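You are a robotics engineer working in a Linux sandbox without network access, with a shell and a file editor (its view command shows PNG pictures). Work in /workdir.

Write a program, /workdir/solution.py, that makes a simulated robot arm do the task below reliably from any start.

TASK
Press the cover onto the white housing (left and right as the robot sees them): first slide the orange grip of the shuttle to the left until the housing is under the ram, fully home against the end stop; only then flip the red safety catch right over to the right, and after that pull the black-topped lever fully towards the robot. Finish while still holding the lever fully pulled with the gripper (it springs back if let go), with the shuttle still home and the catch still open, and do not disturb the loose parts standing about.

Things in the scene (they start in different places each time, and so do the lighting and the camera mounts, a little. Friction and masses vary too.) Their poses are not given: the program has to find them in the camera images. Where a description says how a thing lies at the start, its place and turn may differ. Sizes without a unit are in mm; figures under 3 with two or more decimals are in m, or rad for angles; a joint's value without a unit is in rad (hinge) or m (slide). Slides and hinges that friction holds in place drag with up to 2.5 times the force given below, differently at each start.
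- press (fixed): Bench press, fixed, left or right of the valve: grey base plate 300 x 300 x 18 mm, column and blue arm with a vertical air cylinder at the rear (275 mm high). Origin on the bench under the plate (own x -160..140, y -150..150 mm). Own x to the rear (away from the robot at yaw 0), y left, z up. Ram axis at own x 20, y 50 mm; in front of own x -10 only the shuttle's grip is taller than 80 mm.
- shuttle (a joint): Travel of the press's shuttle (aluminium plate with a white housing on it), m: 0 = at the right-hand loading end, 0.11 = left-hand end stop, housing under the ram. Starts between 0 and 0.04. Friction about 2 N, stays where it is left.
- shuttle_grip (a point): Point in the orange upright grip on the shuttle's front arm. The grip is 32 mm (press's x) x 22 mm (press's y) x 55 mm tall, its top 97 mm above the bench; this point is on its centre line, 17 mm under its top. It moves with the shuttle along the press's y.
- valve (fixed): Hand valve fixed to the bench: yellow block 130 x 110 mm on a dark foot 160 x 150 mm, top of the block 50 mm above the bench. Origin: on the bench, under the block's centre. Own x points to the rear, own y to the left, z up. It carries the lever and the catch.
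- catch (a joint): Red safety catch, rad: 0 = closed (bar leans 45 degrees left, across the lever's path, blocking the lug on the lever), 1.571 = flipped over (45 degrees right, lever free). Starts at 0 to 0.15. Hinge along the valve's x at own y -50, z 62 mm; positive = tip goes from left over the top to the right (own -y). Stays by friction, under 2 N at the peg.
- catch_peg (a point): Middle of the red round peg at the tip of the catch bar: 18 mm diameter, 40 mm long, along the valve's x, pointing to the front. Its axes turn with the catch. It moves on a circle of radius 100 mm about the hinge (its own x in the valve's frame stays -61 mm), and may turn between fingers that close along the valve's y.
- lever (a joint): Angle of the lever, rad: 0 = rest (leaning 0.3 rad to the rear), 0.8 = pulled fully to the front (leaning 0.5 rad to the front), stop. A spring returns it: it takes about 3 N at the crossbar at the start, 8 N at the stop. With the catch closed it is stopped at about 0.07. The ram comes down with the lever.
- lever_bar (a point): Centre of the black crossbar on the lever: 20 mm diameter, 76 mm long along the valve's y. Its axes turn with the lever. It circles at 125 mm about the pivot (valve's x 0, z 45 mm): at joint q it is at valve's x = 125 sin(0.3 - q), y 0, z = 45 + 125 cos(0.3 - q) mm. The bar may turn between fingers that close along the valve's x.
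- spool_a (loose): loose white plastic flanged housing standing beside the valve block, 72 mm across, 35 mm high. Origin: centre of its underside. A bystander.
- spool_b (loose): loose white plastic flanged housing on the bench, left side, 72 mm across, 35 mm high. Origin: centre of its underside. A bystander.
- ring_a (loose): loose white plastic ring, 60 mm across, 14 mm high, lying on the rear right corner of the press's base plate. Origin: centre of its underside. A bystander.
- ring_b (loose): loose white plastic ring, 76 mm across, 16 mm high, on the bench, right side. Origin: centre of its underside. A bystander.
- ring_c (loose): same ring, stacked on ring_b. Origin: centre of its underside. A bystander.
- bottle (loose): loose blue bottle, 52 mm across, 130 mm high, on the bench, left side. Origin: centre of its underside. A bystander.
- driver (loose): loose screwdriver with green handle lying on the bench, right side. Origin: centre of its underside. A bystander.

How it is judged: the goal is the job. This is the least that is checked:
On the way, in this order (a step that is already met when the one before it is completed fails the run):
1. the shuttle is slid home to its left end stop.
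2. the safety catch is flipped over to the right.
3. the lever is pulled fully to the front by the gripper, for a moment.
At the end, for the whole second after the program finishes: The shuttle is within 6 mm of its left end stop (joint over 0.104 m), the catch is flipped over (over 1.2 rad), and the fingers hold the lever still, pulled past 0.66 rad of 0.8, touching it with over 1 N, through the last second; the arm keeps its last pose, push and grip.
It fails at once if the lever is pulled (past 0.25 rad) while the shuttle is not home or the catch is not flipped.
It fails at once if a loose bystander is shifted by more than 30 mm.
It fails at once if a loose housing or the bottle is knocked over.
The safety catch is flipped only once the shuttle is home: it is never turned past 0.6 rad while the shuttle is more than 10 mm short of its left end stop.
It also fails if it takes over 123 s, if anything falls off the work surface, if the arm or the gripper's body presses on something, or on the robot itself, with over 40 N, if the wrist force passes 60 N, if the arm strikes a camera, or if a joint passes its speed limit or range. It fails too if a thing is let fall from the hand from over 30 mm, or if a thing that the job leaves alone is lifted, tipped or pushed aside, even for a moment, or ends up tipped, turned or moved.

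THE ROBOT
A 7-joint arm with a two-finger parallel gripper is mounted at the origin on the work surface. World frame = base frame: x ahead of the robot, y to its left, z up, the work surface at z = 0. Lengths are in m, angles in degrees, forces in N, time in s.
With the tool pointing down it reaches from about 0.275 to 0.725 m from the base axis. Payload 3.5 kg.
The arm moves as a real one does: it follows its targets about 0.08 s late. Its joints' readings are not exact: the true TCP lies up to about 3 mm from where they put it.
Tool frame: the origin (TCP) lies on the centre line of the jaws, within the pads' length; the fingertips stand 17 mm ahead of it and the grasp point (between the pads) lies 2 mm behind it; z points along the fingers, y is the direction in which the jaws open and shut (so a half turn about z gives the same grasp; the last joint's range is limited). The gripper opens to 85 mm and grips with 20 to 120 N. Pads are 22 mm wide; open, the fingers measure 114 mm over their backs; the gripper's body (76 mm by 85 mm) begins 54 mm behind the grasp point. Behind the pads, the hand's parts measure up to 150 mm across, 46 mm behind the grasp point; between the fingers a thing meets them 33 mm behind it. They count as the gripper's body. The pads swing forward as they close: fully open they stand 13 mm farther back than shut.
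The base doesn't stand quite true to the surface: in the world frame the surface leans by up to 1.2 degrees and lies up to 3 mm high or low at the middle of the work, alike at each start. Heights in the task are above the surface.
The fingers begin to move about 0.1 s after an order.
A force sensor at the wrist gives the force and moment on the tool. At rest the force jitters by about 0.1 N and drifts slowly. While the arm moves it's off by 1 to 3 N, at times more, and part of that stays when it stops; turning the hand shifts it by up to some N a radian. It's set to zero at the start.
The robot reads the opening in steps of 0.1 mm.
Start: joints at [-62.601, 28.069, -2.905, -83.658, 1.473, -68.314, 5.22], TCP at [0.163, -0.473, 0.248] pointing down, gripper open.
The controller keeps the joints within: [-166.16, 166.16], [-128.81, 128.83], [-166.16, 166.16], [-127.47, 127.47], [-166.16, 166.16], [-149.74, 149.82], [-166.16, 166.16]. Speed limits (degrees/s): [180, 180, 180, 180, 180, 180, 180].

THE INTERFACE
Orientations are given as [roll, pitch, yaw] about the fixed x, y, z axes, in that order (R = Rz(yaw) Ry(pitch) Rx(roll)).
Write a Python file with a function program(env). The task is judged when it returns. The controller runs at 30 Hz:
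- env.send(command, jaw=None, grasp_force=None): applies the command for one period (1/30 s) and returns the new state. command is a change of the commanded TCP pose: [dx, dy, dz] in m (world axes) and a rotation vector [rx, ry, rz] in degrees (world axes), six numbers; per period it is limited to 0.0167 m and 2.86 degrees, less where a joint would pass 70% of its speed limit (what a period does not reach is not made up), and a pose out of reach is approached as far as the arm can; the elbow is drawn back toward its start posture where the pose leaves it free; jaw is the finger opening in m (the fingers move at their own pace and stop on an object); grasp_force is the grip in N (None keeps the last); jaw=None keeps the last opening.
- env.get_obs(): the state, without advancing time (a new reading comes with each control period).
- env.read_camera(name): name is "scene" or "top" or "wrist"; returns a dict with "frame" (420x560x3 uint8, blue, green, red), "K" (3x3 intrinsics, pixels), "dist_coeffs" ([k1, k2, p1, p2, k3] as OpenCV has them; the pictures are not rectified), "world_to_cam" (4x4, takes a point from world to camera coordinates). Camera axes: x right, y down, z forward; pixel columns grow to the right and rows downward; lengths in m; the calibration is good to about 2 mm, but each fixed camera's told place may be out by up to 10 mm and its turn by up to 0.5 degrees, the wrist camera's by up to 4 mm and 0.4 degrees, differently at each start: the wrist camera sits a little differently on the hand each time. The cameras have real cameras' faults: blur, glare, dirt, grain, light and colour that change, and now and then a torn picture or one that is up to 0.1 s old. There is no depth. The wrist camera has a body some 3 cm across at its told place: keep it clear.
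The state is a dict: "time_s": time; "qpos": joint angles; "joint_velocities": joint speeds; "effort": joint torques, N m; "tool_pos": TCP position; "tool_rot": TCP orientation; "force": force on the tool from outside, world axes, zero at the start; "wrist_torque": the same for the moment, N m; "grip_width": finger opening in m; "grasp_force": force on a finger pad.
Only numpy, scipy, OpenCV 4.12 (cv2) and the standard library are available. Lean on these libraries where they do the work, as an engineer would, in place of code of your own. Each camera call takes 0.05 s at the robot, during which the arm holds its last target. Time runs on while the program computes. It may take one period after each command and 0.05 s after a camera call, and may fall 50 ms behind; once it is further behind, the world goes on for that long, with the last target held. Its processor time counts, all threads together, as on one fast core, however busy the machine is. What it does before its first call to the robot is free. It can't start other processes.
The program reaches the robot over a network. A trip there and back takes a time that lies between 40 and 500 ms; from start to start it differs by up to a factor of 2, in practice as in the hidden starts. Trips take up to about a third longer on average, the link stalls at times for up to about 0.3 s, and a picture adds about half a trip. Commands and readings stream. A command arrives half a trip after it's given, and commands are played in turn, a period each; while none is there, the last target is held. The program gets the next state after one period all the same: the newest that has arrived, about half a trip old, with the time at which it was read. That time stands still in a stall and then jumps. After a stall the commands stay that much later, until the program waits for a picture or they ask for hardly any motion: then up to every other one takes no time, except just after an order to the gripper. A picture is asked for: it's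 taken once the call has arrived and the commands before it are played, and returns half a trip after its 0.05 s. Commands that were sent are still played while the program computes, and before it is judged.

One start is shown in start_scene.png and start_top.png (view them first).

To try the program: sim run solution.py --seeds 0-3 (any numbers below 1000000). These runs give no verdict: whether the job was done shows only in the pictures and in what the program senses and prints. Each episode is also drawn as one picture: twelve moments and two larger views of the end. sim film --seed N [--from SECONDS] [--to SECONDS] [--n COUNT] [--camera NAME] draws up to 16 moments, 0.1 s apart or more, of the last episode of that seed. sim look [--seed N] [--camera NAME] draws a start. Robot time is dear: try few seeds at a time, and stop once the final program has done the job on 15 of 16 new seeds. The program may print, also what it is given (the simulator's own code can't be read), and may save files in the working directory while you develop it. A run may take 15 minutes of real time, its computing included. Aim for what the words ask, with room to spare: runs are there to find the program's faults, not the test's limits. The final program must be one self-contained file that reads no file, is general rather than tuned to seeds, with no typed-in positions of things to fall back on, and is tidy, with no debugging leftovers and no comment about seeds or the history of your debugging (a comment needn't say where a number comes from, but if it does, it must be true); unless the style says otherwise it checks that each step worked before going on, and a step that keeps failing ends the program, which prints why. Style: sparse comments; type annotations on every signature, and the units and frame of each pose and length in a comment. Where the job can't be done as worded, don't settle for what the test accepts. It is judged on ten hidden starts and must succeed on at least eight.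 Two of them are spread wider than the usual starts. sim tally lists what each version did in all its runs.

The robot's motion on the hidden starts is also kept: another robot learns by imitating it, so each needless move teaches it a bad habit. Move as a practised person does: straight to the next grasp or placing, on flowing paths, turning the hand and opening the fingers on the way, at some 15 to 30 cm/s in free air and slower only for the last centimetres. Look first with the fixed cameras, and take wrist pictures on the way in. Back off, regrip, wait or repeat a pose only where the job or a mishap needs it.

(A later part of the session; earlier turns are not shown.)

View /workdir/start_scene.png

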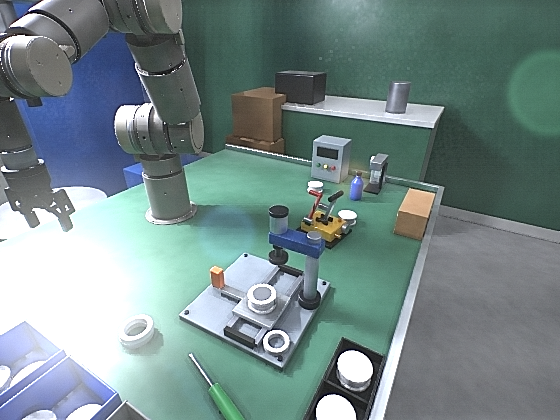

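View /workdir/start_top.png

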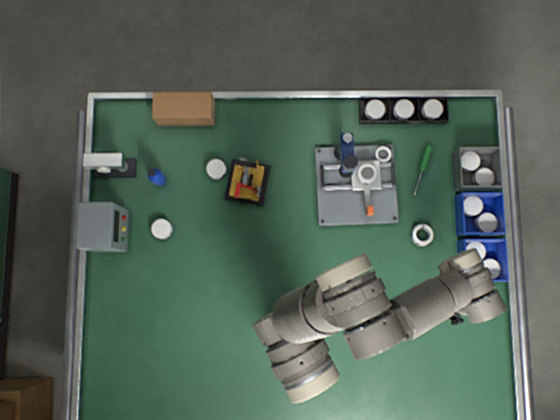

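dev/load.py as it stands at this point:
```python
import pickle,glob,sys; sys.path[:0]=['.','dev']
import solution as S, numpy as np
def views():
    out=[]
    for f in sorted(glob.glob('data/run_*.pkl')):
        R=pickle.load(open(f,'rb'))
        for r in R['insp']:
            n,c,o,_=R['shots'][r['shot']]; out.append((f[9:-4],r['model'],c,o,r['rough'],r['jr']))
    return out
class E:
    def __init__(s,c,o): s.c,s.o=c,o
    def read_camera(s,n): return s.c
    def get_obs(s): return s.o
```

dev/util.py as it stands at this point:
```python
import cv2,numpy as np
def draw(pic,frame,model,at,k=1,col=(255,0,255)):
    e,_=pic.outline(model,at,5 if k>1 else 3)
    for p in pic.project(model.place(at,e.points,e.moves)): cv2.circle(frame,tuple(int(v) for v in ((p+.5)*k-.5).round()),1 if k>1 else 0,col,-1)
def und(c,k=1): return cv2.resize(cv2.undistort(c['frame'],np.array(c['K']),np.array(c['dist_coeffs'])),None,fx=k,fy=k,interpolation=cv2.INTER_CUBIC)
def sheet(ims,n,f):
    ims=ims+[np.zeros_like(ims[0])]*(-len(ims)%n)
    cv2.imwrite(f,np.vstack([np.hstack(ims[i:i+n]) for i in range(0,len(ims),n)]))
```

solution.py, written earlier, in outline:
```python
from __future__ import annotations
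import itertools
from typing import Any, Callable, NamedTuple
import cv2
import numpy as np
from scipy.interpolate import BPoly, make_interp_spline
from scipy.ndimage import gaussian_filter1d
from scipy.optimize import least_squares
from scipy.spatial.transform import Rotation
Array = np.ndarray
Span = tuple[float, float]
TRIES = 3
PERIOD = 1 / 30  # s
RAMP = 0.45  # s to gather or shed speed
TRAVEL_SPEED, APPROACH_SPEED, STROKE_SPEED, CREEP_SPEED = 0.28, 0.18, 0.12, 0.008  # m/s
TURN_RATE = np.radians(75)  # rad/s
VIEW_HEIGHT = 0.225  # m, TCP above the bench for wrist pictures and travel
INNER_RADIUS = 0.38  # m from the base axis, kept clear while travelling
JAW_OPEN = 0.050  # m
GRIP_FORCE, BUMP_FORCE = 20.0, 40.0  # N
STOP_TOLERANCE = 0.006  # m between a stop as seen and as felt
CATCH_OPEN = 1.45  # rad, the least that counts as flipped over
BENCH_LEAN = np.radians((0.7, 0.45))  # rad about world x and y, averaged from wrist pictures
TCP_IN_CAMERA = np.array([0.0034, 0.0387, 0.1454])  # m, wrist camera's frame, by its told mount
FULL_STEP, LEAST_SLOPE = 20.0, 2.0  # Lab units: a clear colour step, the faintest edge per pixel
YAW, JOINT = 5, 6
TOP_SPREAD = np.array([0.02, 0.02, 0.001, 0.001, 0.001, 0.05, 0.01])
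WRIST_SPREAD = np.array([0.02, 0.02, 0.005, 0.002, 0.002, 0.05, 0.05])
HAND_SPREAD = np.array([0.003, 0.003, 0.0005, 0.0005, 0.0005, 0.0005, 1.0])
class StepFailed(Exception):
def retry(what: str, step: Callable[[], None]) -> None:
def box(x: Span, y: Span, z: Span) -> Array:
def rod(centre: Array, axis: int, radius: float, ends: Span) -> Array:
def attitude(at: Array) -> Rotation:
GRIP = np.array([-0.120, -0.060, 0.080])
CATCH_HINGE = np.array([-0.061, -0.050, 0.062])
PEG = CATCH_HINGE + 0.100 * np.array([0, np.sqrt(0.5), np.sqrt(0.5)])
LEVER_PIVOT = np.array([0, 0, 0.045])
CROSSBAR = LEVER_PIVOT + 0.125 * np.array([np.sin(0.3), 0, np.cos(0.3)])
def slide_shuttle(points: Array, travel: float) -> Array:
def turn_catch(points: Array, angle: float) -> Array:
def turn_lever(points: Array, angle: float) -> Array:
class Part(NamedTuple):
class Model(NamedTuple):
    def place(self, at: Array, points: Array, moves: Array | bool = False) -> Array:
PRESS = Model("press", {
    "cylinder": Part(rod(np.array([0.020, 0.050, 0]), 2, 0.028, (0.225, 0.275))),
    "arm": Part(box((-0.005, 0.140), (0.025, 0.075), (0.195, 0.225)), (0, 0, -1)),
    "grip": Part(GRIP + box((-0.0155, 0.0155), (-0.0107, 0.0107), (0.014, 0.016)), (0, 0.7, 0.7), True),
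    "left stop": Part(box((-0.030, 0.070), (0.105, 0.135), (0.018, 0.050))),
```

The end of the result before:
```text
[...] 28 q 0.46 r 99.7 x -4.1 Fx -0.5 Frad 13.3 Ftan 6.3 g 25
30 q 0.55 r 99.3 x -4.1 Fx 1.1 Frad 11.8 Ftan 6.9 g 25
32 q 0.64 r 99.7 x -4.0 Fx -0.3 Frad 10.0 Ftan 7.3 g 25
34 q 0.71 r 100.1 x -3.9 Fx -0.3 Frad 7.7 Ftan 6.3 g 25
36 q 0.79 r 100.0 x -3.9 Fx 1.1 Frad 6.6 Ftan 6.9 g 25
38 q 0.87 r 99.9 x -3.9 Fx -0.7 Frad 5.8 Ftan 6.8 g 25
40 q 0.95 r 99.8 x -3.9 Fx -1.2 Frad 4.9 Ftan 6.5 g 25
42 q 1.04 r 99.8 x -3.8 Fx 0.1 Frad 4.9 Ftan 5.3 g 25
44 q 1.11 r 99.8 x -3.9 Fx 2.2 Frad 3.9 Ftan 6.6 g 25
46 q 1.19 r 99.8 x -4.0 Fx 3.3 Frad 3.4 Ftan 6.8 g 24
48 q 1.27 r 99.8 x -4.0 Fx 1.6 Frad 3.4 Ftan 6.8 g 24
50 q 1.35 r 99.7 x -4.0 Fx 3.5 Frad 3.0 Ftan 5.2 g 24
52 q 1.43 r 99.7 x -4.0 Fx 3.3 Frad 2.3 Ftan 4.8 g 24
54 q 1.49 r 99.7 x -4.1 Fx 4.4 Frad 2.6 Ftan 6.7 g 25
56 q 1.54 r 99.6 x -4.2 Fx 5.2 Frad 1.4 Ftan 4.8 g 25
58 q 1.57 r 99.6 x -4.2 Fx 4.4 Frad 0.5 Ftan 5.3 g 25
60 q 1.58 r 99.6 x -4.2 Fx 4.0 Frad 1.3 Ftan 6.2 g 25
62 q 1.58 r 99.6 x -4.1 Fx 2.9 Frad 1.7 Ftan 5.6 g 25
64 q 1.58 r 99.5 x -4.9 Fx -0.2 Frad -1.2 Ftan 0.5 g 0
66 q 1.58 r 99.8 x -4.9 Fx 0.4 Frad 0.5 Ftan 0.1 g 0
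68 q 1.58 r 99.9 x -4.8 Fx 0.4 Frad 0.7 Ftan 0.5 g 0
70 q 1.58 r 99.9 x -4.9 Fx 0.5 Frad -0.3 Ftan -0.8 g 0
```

```bash
cd /workdir; cat > dev/stress.py <<'E'
from load import *; from solution import *; from util import *
import time
np.set_printoptions(suppress=True,linewidth=200,precision=1,sign=' ')
rng=np.random.default_rng(0)
def noise(f,s): return f+rng.normal(0,s,f.shape)
def tear(f):
    r=rng.integers(40,380); g=f.copy(); g[r:]=np.roll(f[r:],rng.choice([-1,1])*rng.integers(4,25),1); return g
def veil(f):
    y,x=np.mgrid[:420,:560]; c=rng.uniform([100,180],[260,400]); w=.85*np.exp(-((y-c[0])**2+(x-c[1])**2)/2/110**2)[...,None]; return f*(1-w)+255*w
def dirt(f):
    y,x=np.mgrid[:420,:560]; c=rng.uniform([130,250],[240,330]); w=.7*np.exp(-((y-c[0])**2+(x-c[1])**2)/2/30**2)[...,None]; return f*(1-w)+40*w
F={'shift':lambda f:f,'noise':lambda f:noise(f*.6,14),'dark':lambda f:noise(f*.3,4),'bright':lambda f:f*1.7,'blur':lambda f:cv2.GaussianBlur(f,(0,0),2.5),'cast':lambda f:f*rng.uniform(.75,1.25,3),'veil':veil,'dirt':dirt,'tear':tear}
res={k:[] for k in F}
for f,m,c,o,rough,jr in views():
    M=PRESS if m=='press' else VALVE; rough=rough.copy(); rough[3:5]=BENCH_LEAN
    try: ref=WristCamera(E(c,o)).inspect(M,rough)
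    except StepFailed as w: print(f,w); continue
    C=SHUTTLE if m=='press' else CATCH if ref[6]<1 else LEVER
    for k,fn in F.items():
        r=rough.copy(); r[:2]=ref[:2]+rng.uniform(-.03,.03,2); r[5]=ref[5]+np.radians(rng.uniform(-3,3))
        c2=dict(c,frame=np.clip(fn(c['frame'].astype(np.float32)),0,255).astype(np.uint8))
        try: at=WristCamera(E(c2,o)).inspect(M,r); res[k].append(max(np.linalg.norm(C.track(at,C.start(at))-C.track(ref,C.start(ref))),np.linalg.norm(C.track(at,C.stop)-C.track(ref,C.stop)))*1000)
        except StepFailed as w: res[k].append(np.nan)
for k,v in res.items(): v=np.array(v); print(k,'rejected',np.isnan(v).sum(),'of',len(v),'worst',np.sort(v[~np.isnan(v)])[-6:])
E
python3 dev/stress.py
cat > dev/fp.py <<'E'
from load import *; import time,cv2
t=time.process_time(); cv2.cvtColor(np.zeros((1,1,3),np.uint8),cv2.COLOR_BGR2Lab); print('lab init',time.process_time()-t)
from solution import *; from util import *
cam=pickle.load(open('data/cap_0.pkl','rb'))['f'][0][1]; R=np.load('dev/layouts.npy'); T={'press':[],'valve':[]}; Fa={'press':[],'valve':[]}; rank={'press':[],'valve':[]}; tears=[]
for s in range(140):
    cam['frame']=cv2.imread(f'tops/top_{s}.png'); pic=Picture(cam,1.5)
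    g=cv2.blur(cam['frame'].astype(np.float32),(5,1)); d=np.abs(np.diff(g,axis=0)).mean((1,2)); tears.append(((d[130:-1]-np.maximum(d[129:-2],d[131:])).max(),s))
    for M,mk,sz,j,xy in ((PRESS,'arm',5,.02,R[s,3:5]),(VALVE,'block',10,.07,R[s,8:10])):
        part=M.parts[mk]; sp=[p for p in pic.spots(part,sz) if .3<p[0]<.95 and abs(p[1])<.55][:3]; got=False
        for i,p in enumerate(sp):
            G=[np.r_[(p-Rotation.from_euler('z',y).apply(part.corners.mean(0)))[:2],0,BENCH_LEAN,y,j] for y in np.radians(np.arange(-50,51,5))]
            at,su=pic.refine(M,pic.search(M,G,.03,.005),TOP_SPREAD,(3,2)); ok=np.linalg.norm(at[:2]-xy)<.012
            (T if ok else Fa)[M.name].append(su[M.key_parts[-1]])
            if ok and not got: rank[M.name].append(i); got=True
for k in T: print(k,'true',np.sort(T[k])[:5].round(2),'false',np.sort(Fa[k])[-6:].round(2),'rank',np.bincount(rank[k]))
print(sorted(tears)[-5:])
E
python3 dev/fp.py
```

```text
shift rejected 1 of 26 worst [ 0.1  0.1  0.1  0.1  0.1  0.4]
noise rejected 0 of 26 worst [ 2.4  3.2  3.3  3.3  3.9  7.2]
dark rejected 7 of 26 worst [ 2.4  2.6  2.6  2.7  2.7  2.8]
bright rejected 6 of 26 worst [ 2.9  3.3  3.7  3.7  4.3  5. ]
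blur rejected 2 of 26 worst [ 2.3  2.3  2.6  2.6  2.7  3. ]
cast rejected 1 of 26 worst [ 0.9  1.1  1.2  1.8  2.6  2.7]
veil rejected 11 of 26 worst [ 1.4  2.2  2.6  2.7  3.4  8.7]
dirt rejected 1 of 26 worst [ 0.2  0.2  0.2  0.3  0.3  2.6]
tear rejected 5 of 26 worst [  8.2   8.5   8.5   9.1   9.8  10.7]
lab init 0.10656452000000005
press true [0.85 0.86 0.87 0.88 0.89] false [0.51 0.51 0.51 0.54 0.55 0.58] rank [  0 138   1]
valve true [0.85 0.88 0.89 0.89 0.89] false [0.63 0.63 0.65 0.65 0.67 0.7 ] rank [117  21   2]
[(np.float32(4.768691), 69), (np.float32(5.109047), 134), (np.float32(5.418453), 31), (np.float32(5.883571), 65), (np.float32(7.749525), 9)]
```

```bash
cd /workdir; { cat solution.py; cat <<'E'

import pickle
def program(env):
    job=Job(env); job.find_fixtures(); job.look(SHUTTLE); out=[]
    for i in range(100):
        out.append(env.read_camera('wrist'))
    pickle.dump((out,env.get_obs(),job.placements),open('/workdir/data/burst.pkl','wb'))
E
} > dev/burst.py; sim run dev/burst.py --seeds 139; python3 - <<'E'
import pickle,cv2,numpy as np,sys
sys.path[:0]=['.','dev']; from util import *
out,o,P=pickle.load(open('data/burst.pkl','rb')); F=np.array([c['frame'] for c in out]).astype(np.float32); F/=F.mean((1,2,3),keepdims=True)/120
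G=np.array([cv2.Sobel(cv2.GaussianBlur(f,(0,0),1),-1,1,0) for f in F]); m=np.median(G,0); d=np.abs(G-m).mean((1,2,3)); print(np.round(np.sort(d),1)); w=np.argsort(-d)[:6]; print(w)
sheet([out[i]['frame'] for i in w],3,'m.png')
E
```

View /workdir/m.png

```text
seed 139: stopped at 35.86 s: the program stopped with an error, or used up its computing time (35.86 s, 0.34 s of it while the program computed)
  peaks (forces smoothed over 0.04 s; joint_speed as a share of its limit): {'wrist_N': 1.46, 'joint_speed': 0.21}
  printed:
    Traceback (most recent call last):
      File "/workdir/dev/burst.py", line 552, in program
        pickle.dump((out,env.get_obs(),job.placements),open('/workdir/data/burst.pkl','wb'))
        ~~~~~~~~~~~^^^^^^^^^^^^^^^^^^^^^^^^^^^^^^^^^^^^^^^^^^^^^^^^^^^^^^^^^^^^^^^^^^^^^^^^^
    OSError: [Errno 27] File too large
seed 139 drawn, picture: /workdir/pics/film_13_139.png
1 run
Traceback (most recent call last):
  File "<stdin>", line 3, in <module>
_pickle.UnpicklingError: pickle data was truncated
```

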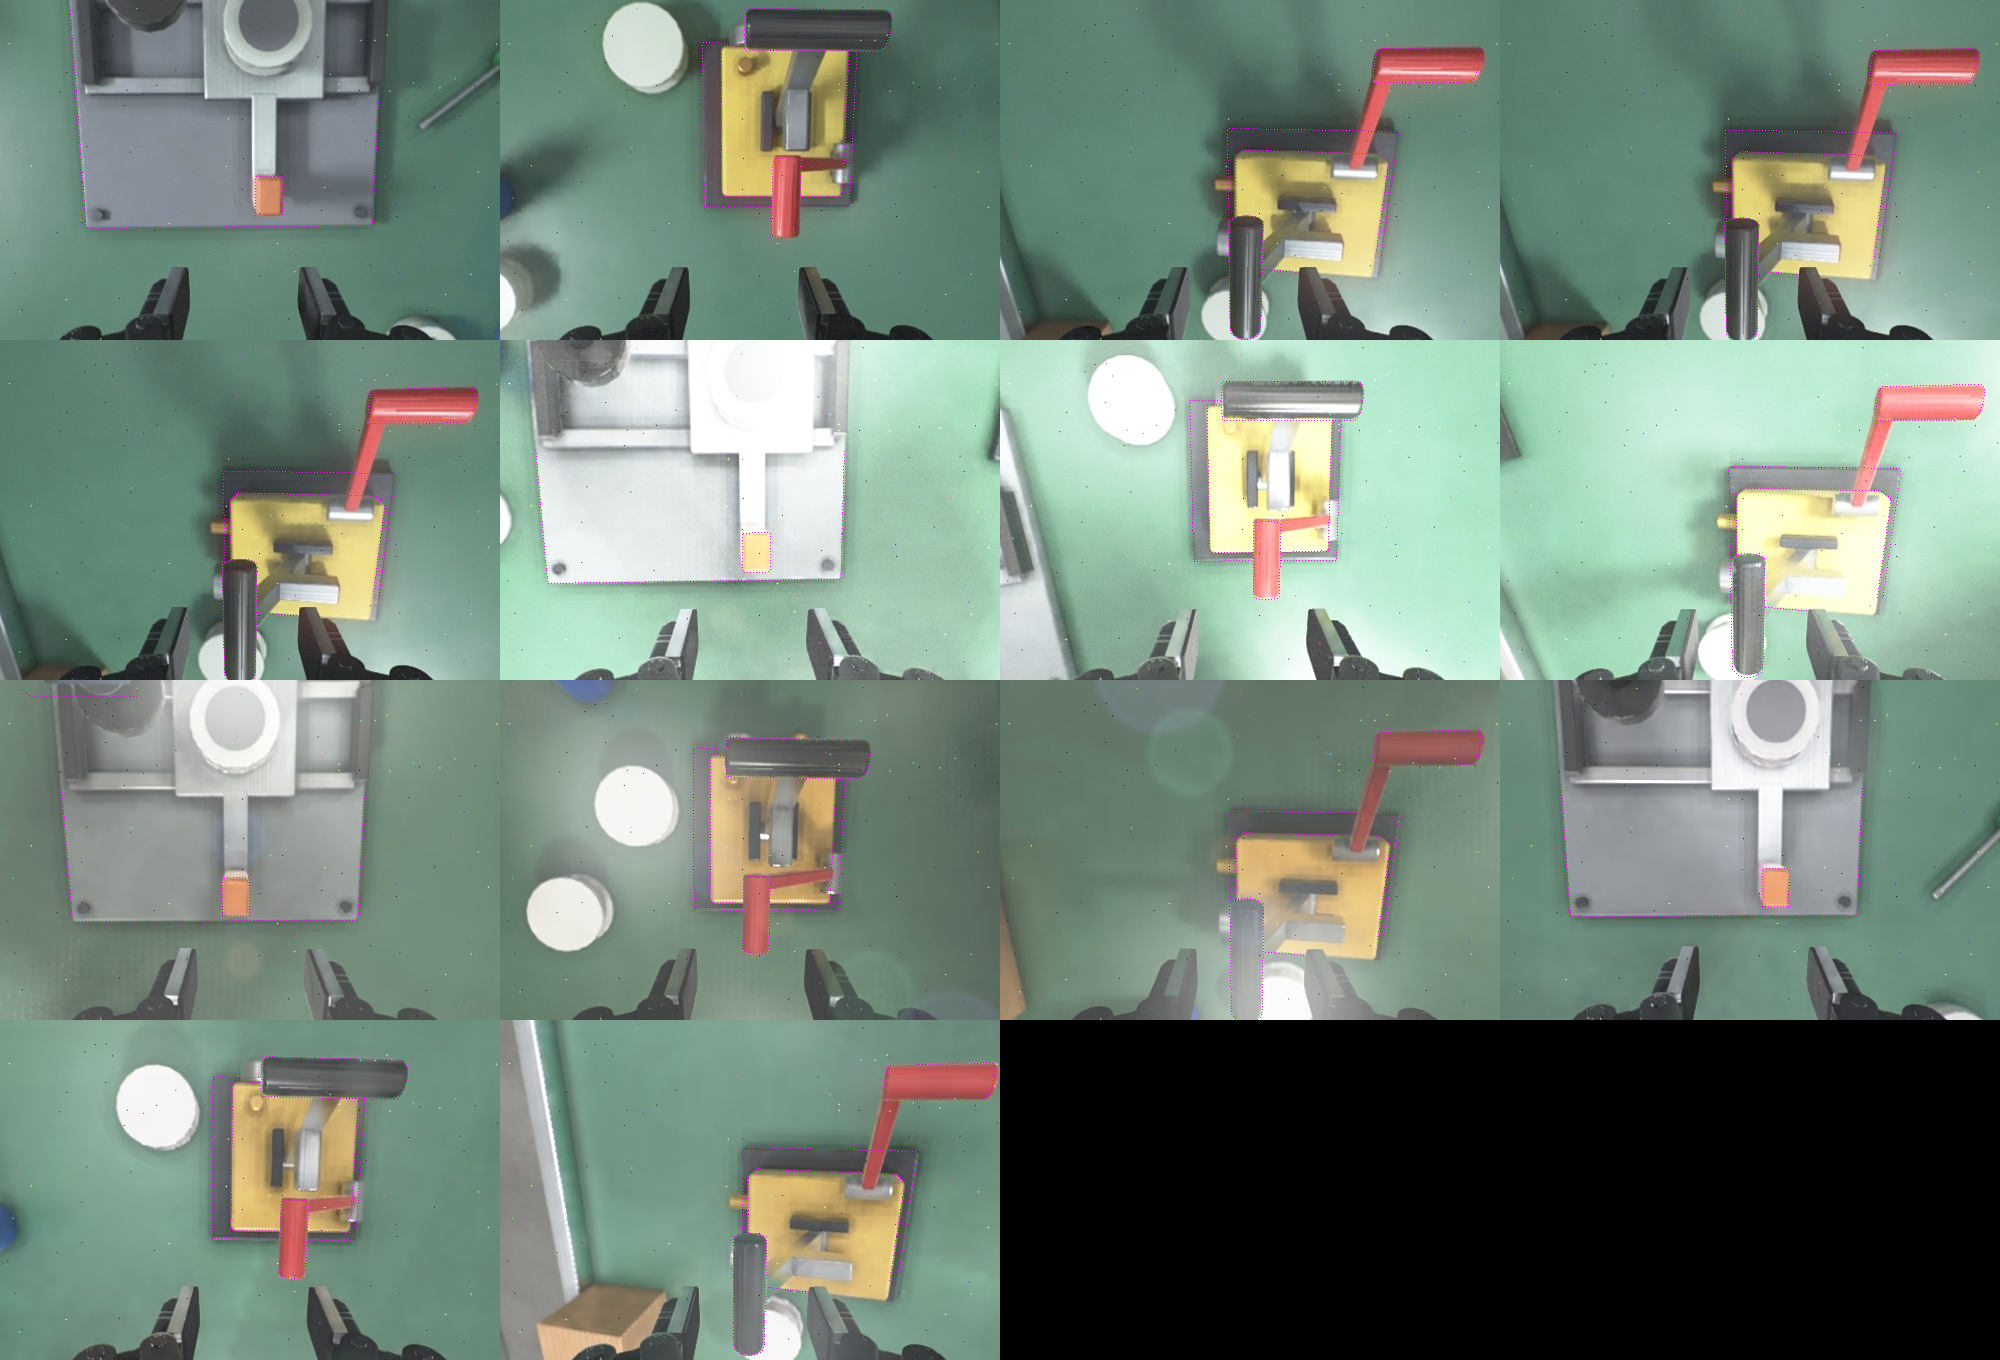

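```bash
cd /workdir; ls -la data/burst.pkl; python3 - <<'E'
import pickletools,cv2,numpy as np,sys
sys.path[:0]=['.','dev']; from util import *
fr=[]
try:
    for op,arg,pos in pickletools.genops(open('data/burst.pkl','rb')):
        if isinstance(arg,(bytes,bytearray)) and len(arg)==705600: fr.append(np.frombuffer(bytes(arg),np.uint8).reshape(420,560,3))
except Exception as e: print(type(e))
print(len(fr)); np.save('data/burst.npy',np.array(fr))
F=np.array(fr).astype(np.float32); F/=F.mean((1,2,3),keepdims=True)/120
G=np.array([cv2.Sobel(cv2.GaussianBlur(f,(0,0),1),-1,1,0) for f in F]); m=np.median(G,0); d=np.abs(G-m).mean((1,2,3)); print(np.round(np.sort(d),1)); w=np.argsort(-d)[:6]; print(w)
sheet([fr[i] for i in w],3,'m.png')
E
```

View /workdir/m.png

```text
-rw-r--r-- 1 agent agent 67108864 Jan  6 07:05 data/burst.pkl
<class 'ValueError'>
95
[0.7 0.7 0.7 0.7 0.7 0.7 0.7 0.7 0.7 0.8 0.8 0.8 0.8 0.8 0.8 0.8 0.8 0.8
 0.8 0.8 0.8 0.8 0.8 0.8 0.8 0.8 0.8 0.8 0.8 0.8 0.8 0.8 0.8 0.8 0.8 0.8
 0.8 0.8 0.8 0.8 0.8 0.8 0.8 0.8 0.8 0.8 0.8 0.8 0.8 0.8 0.8 0.8 0.8 0.8
 0.8 0.8 0.8 0.8 0.8 0.8 0.8 0.8 0.8 0.8 0.8 0.8 0.8 0.8 0.8 0.8 0.8 0.8
 0.8 0.8 0.8 0.8 0.8 0.8 0.8 0.8 0.8 0.8 0.8 0.8 0.8 0.8 0.8 0.8 0.8 0.8
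 0.8 1.9 2.  2.8 5.5]
[ 0  1  2  3 28 33]
```

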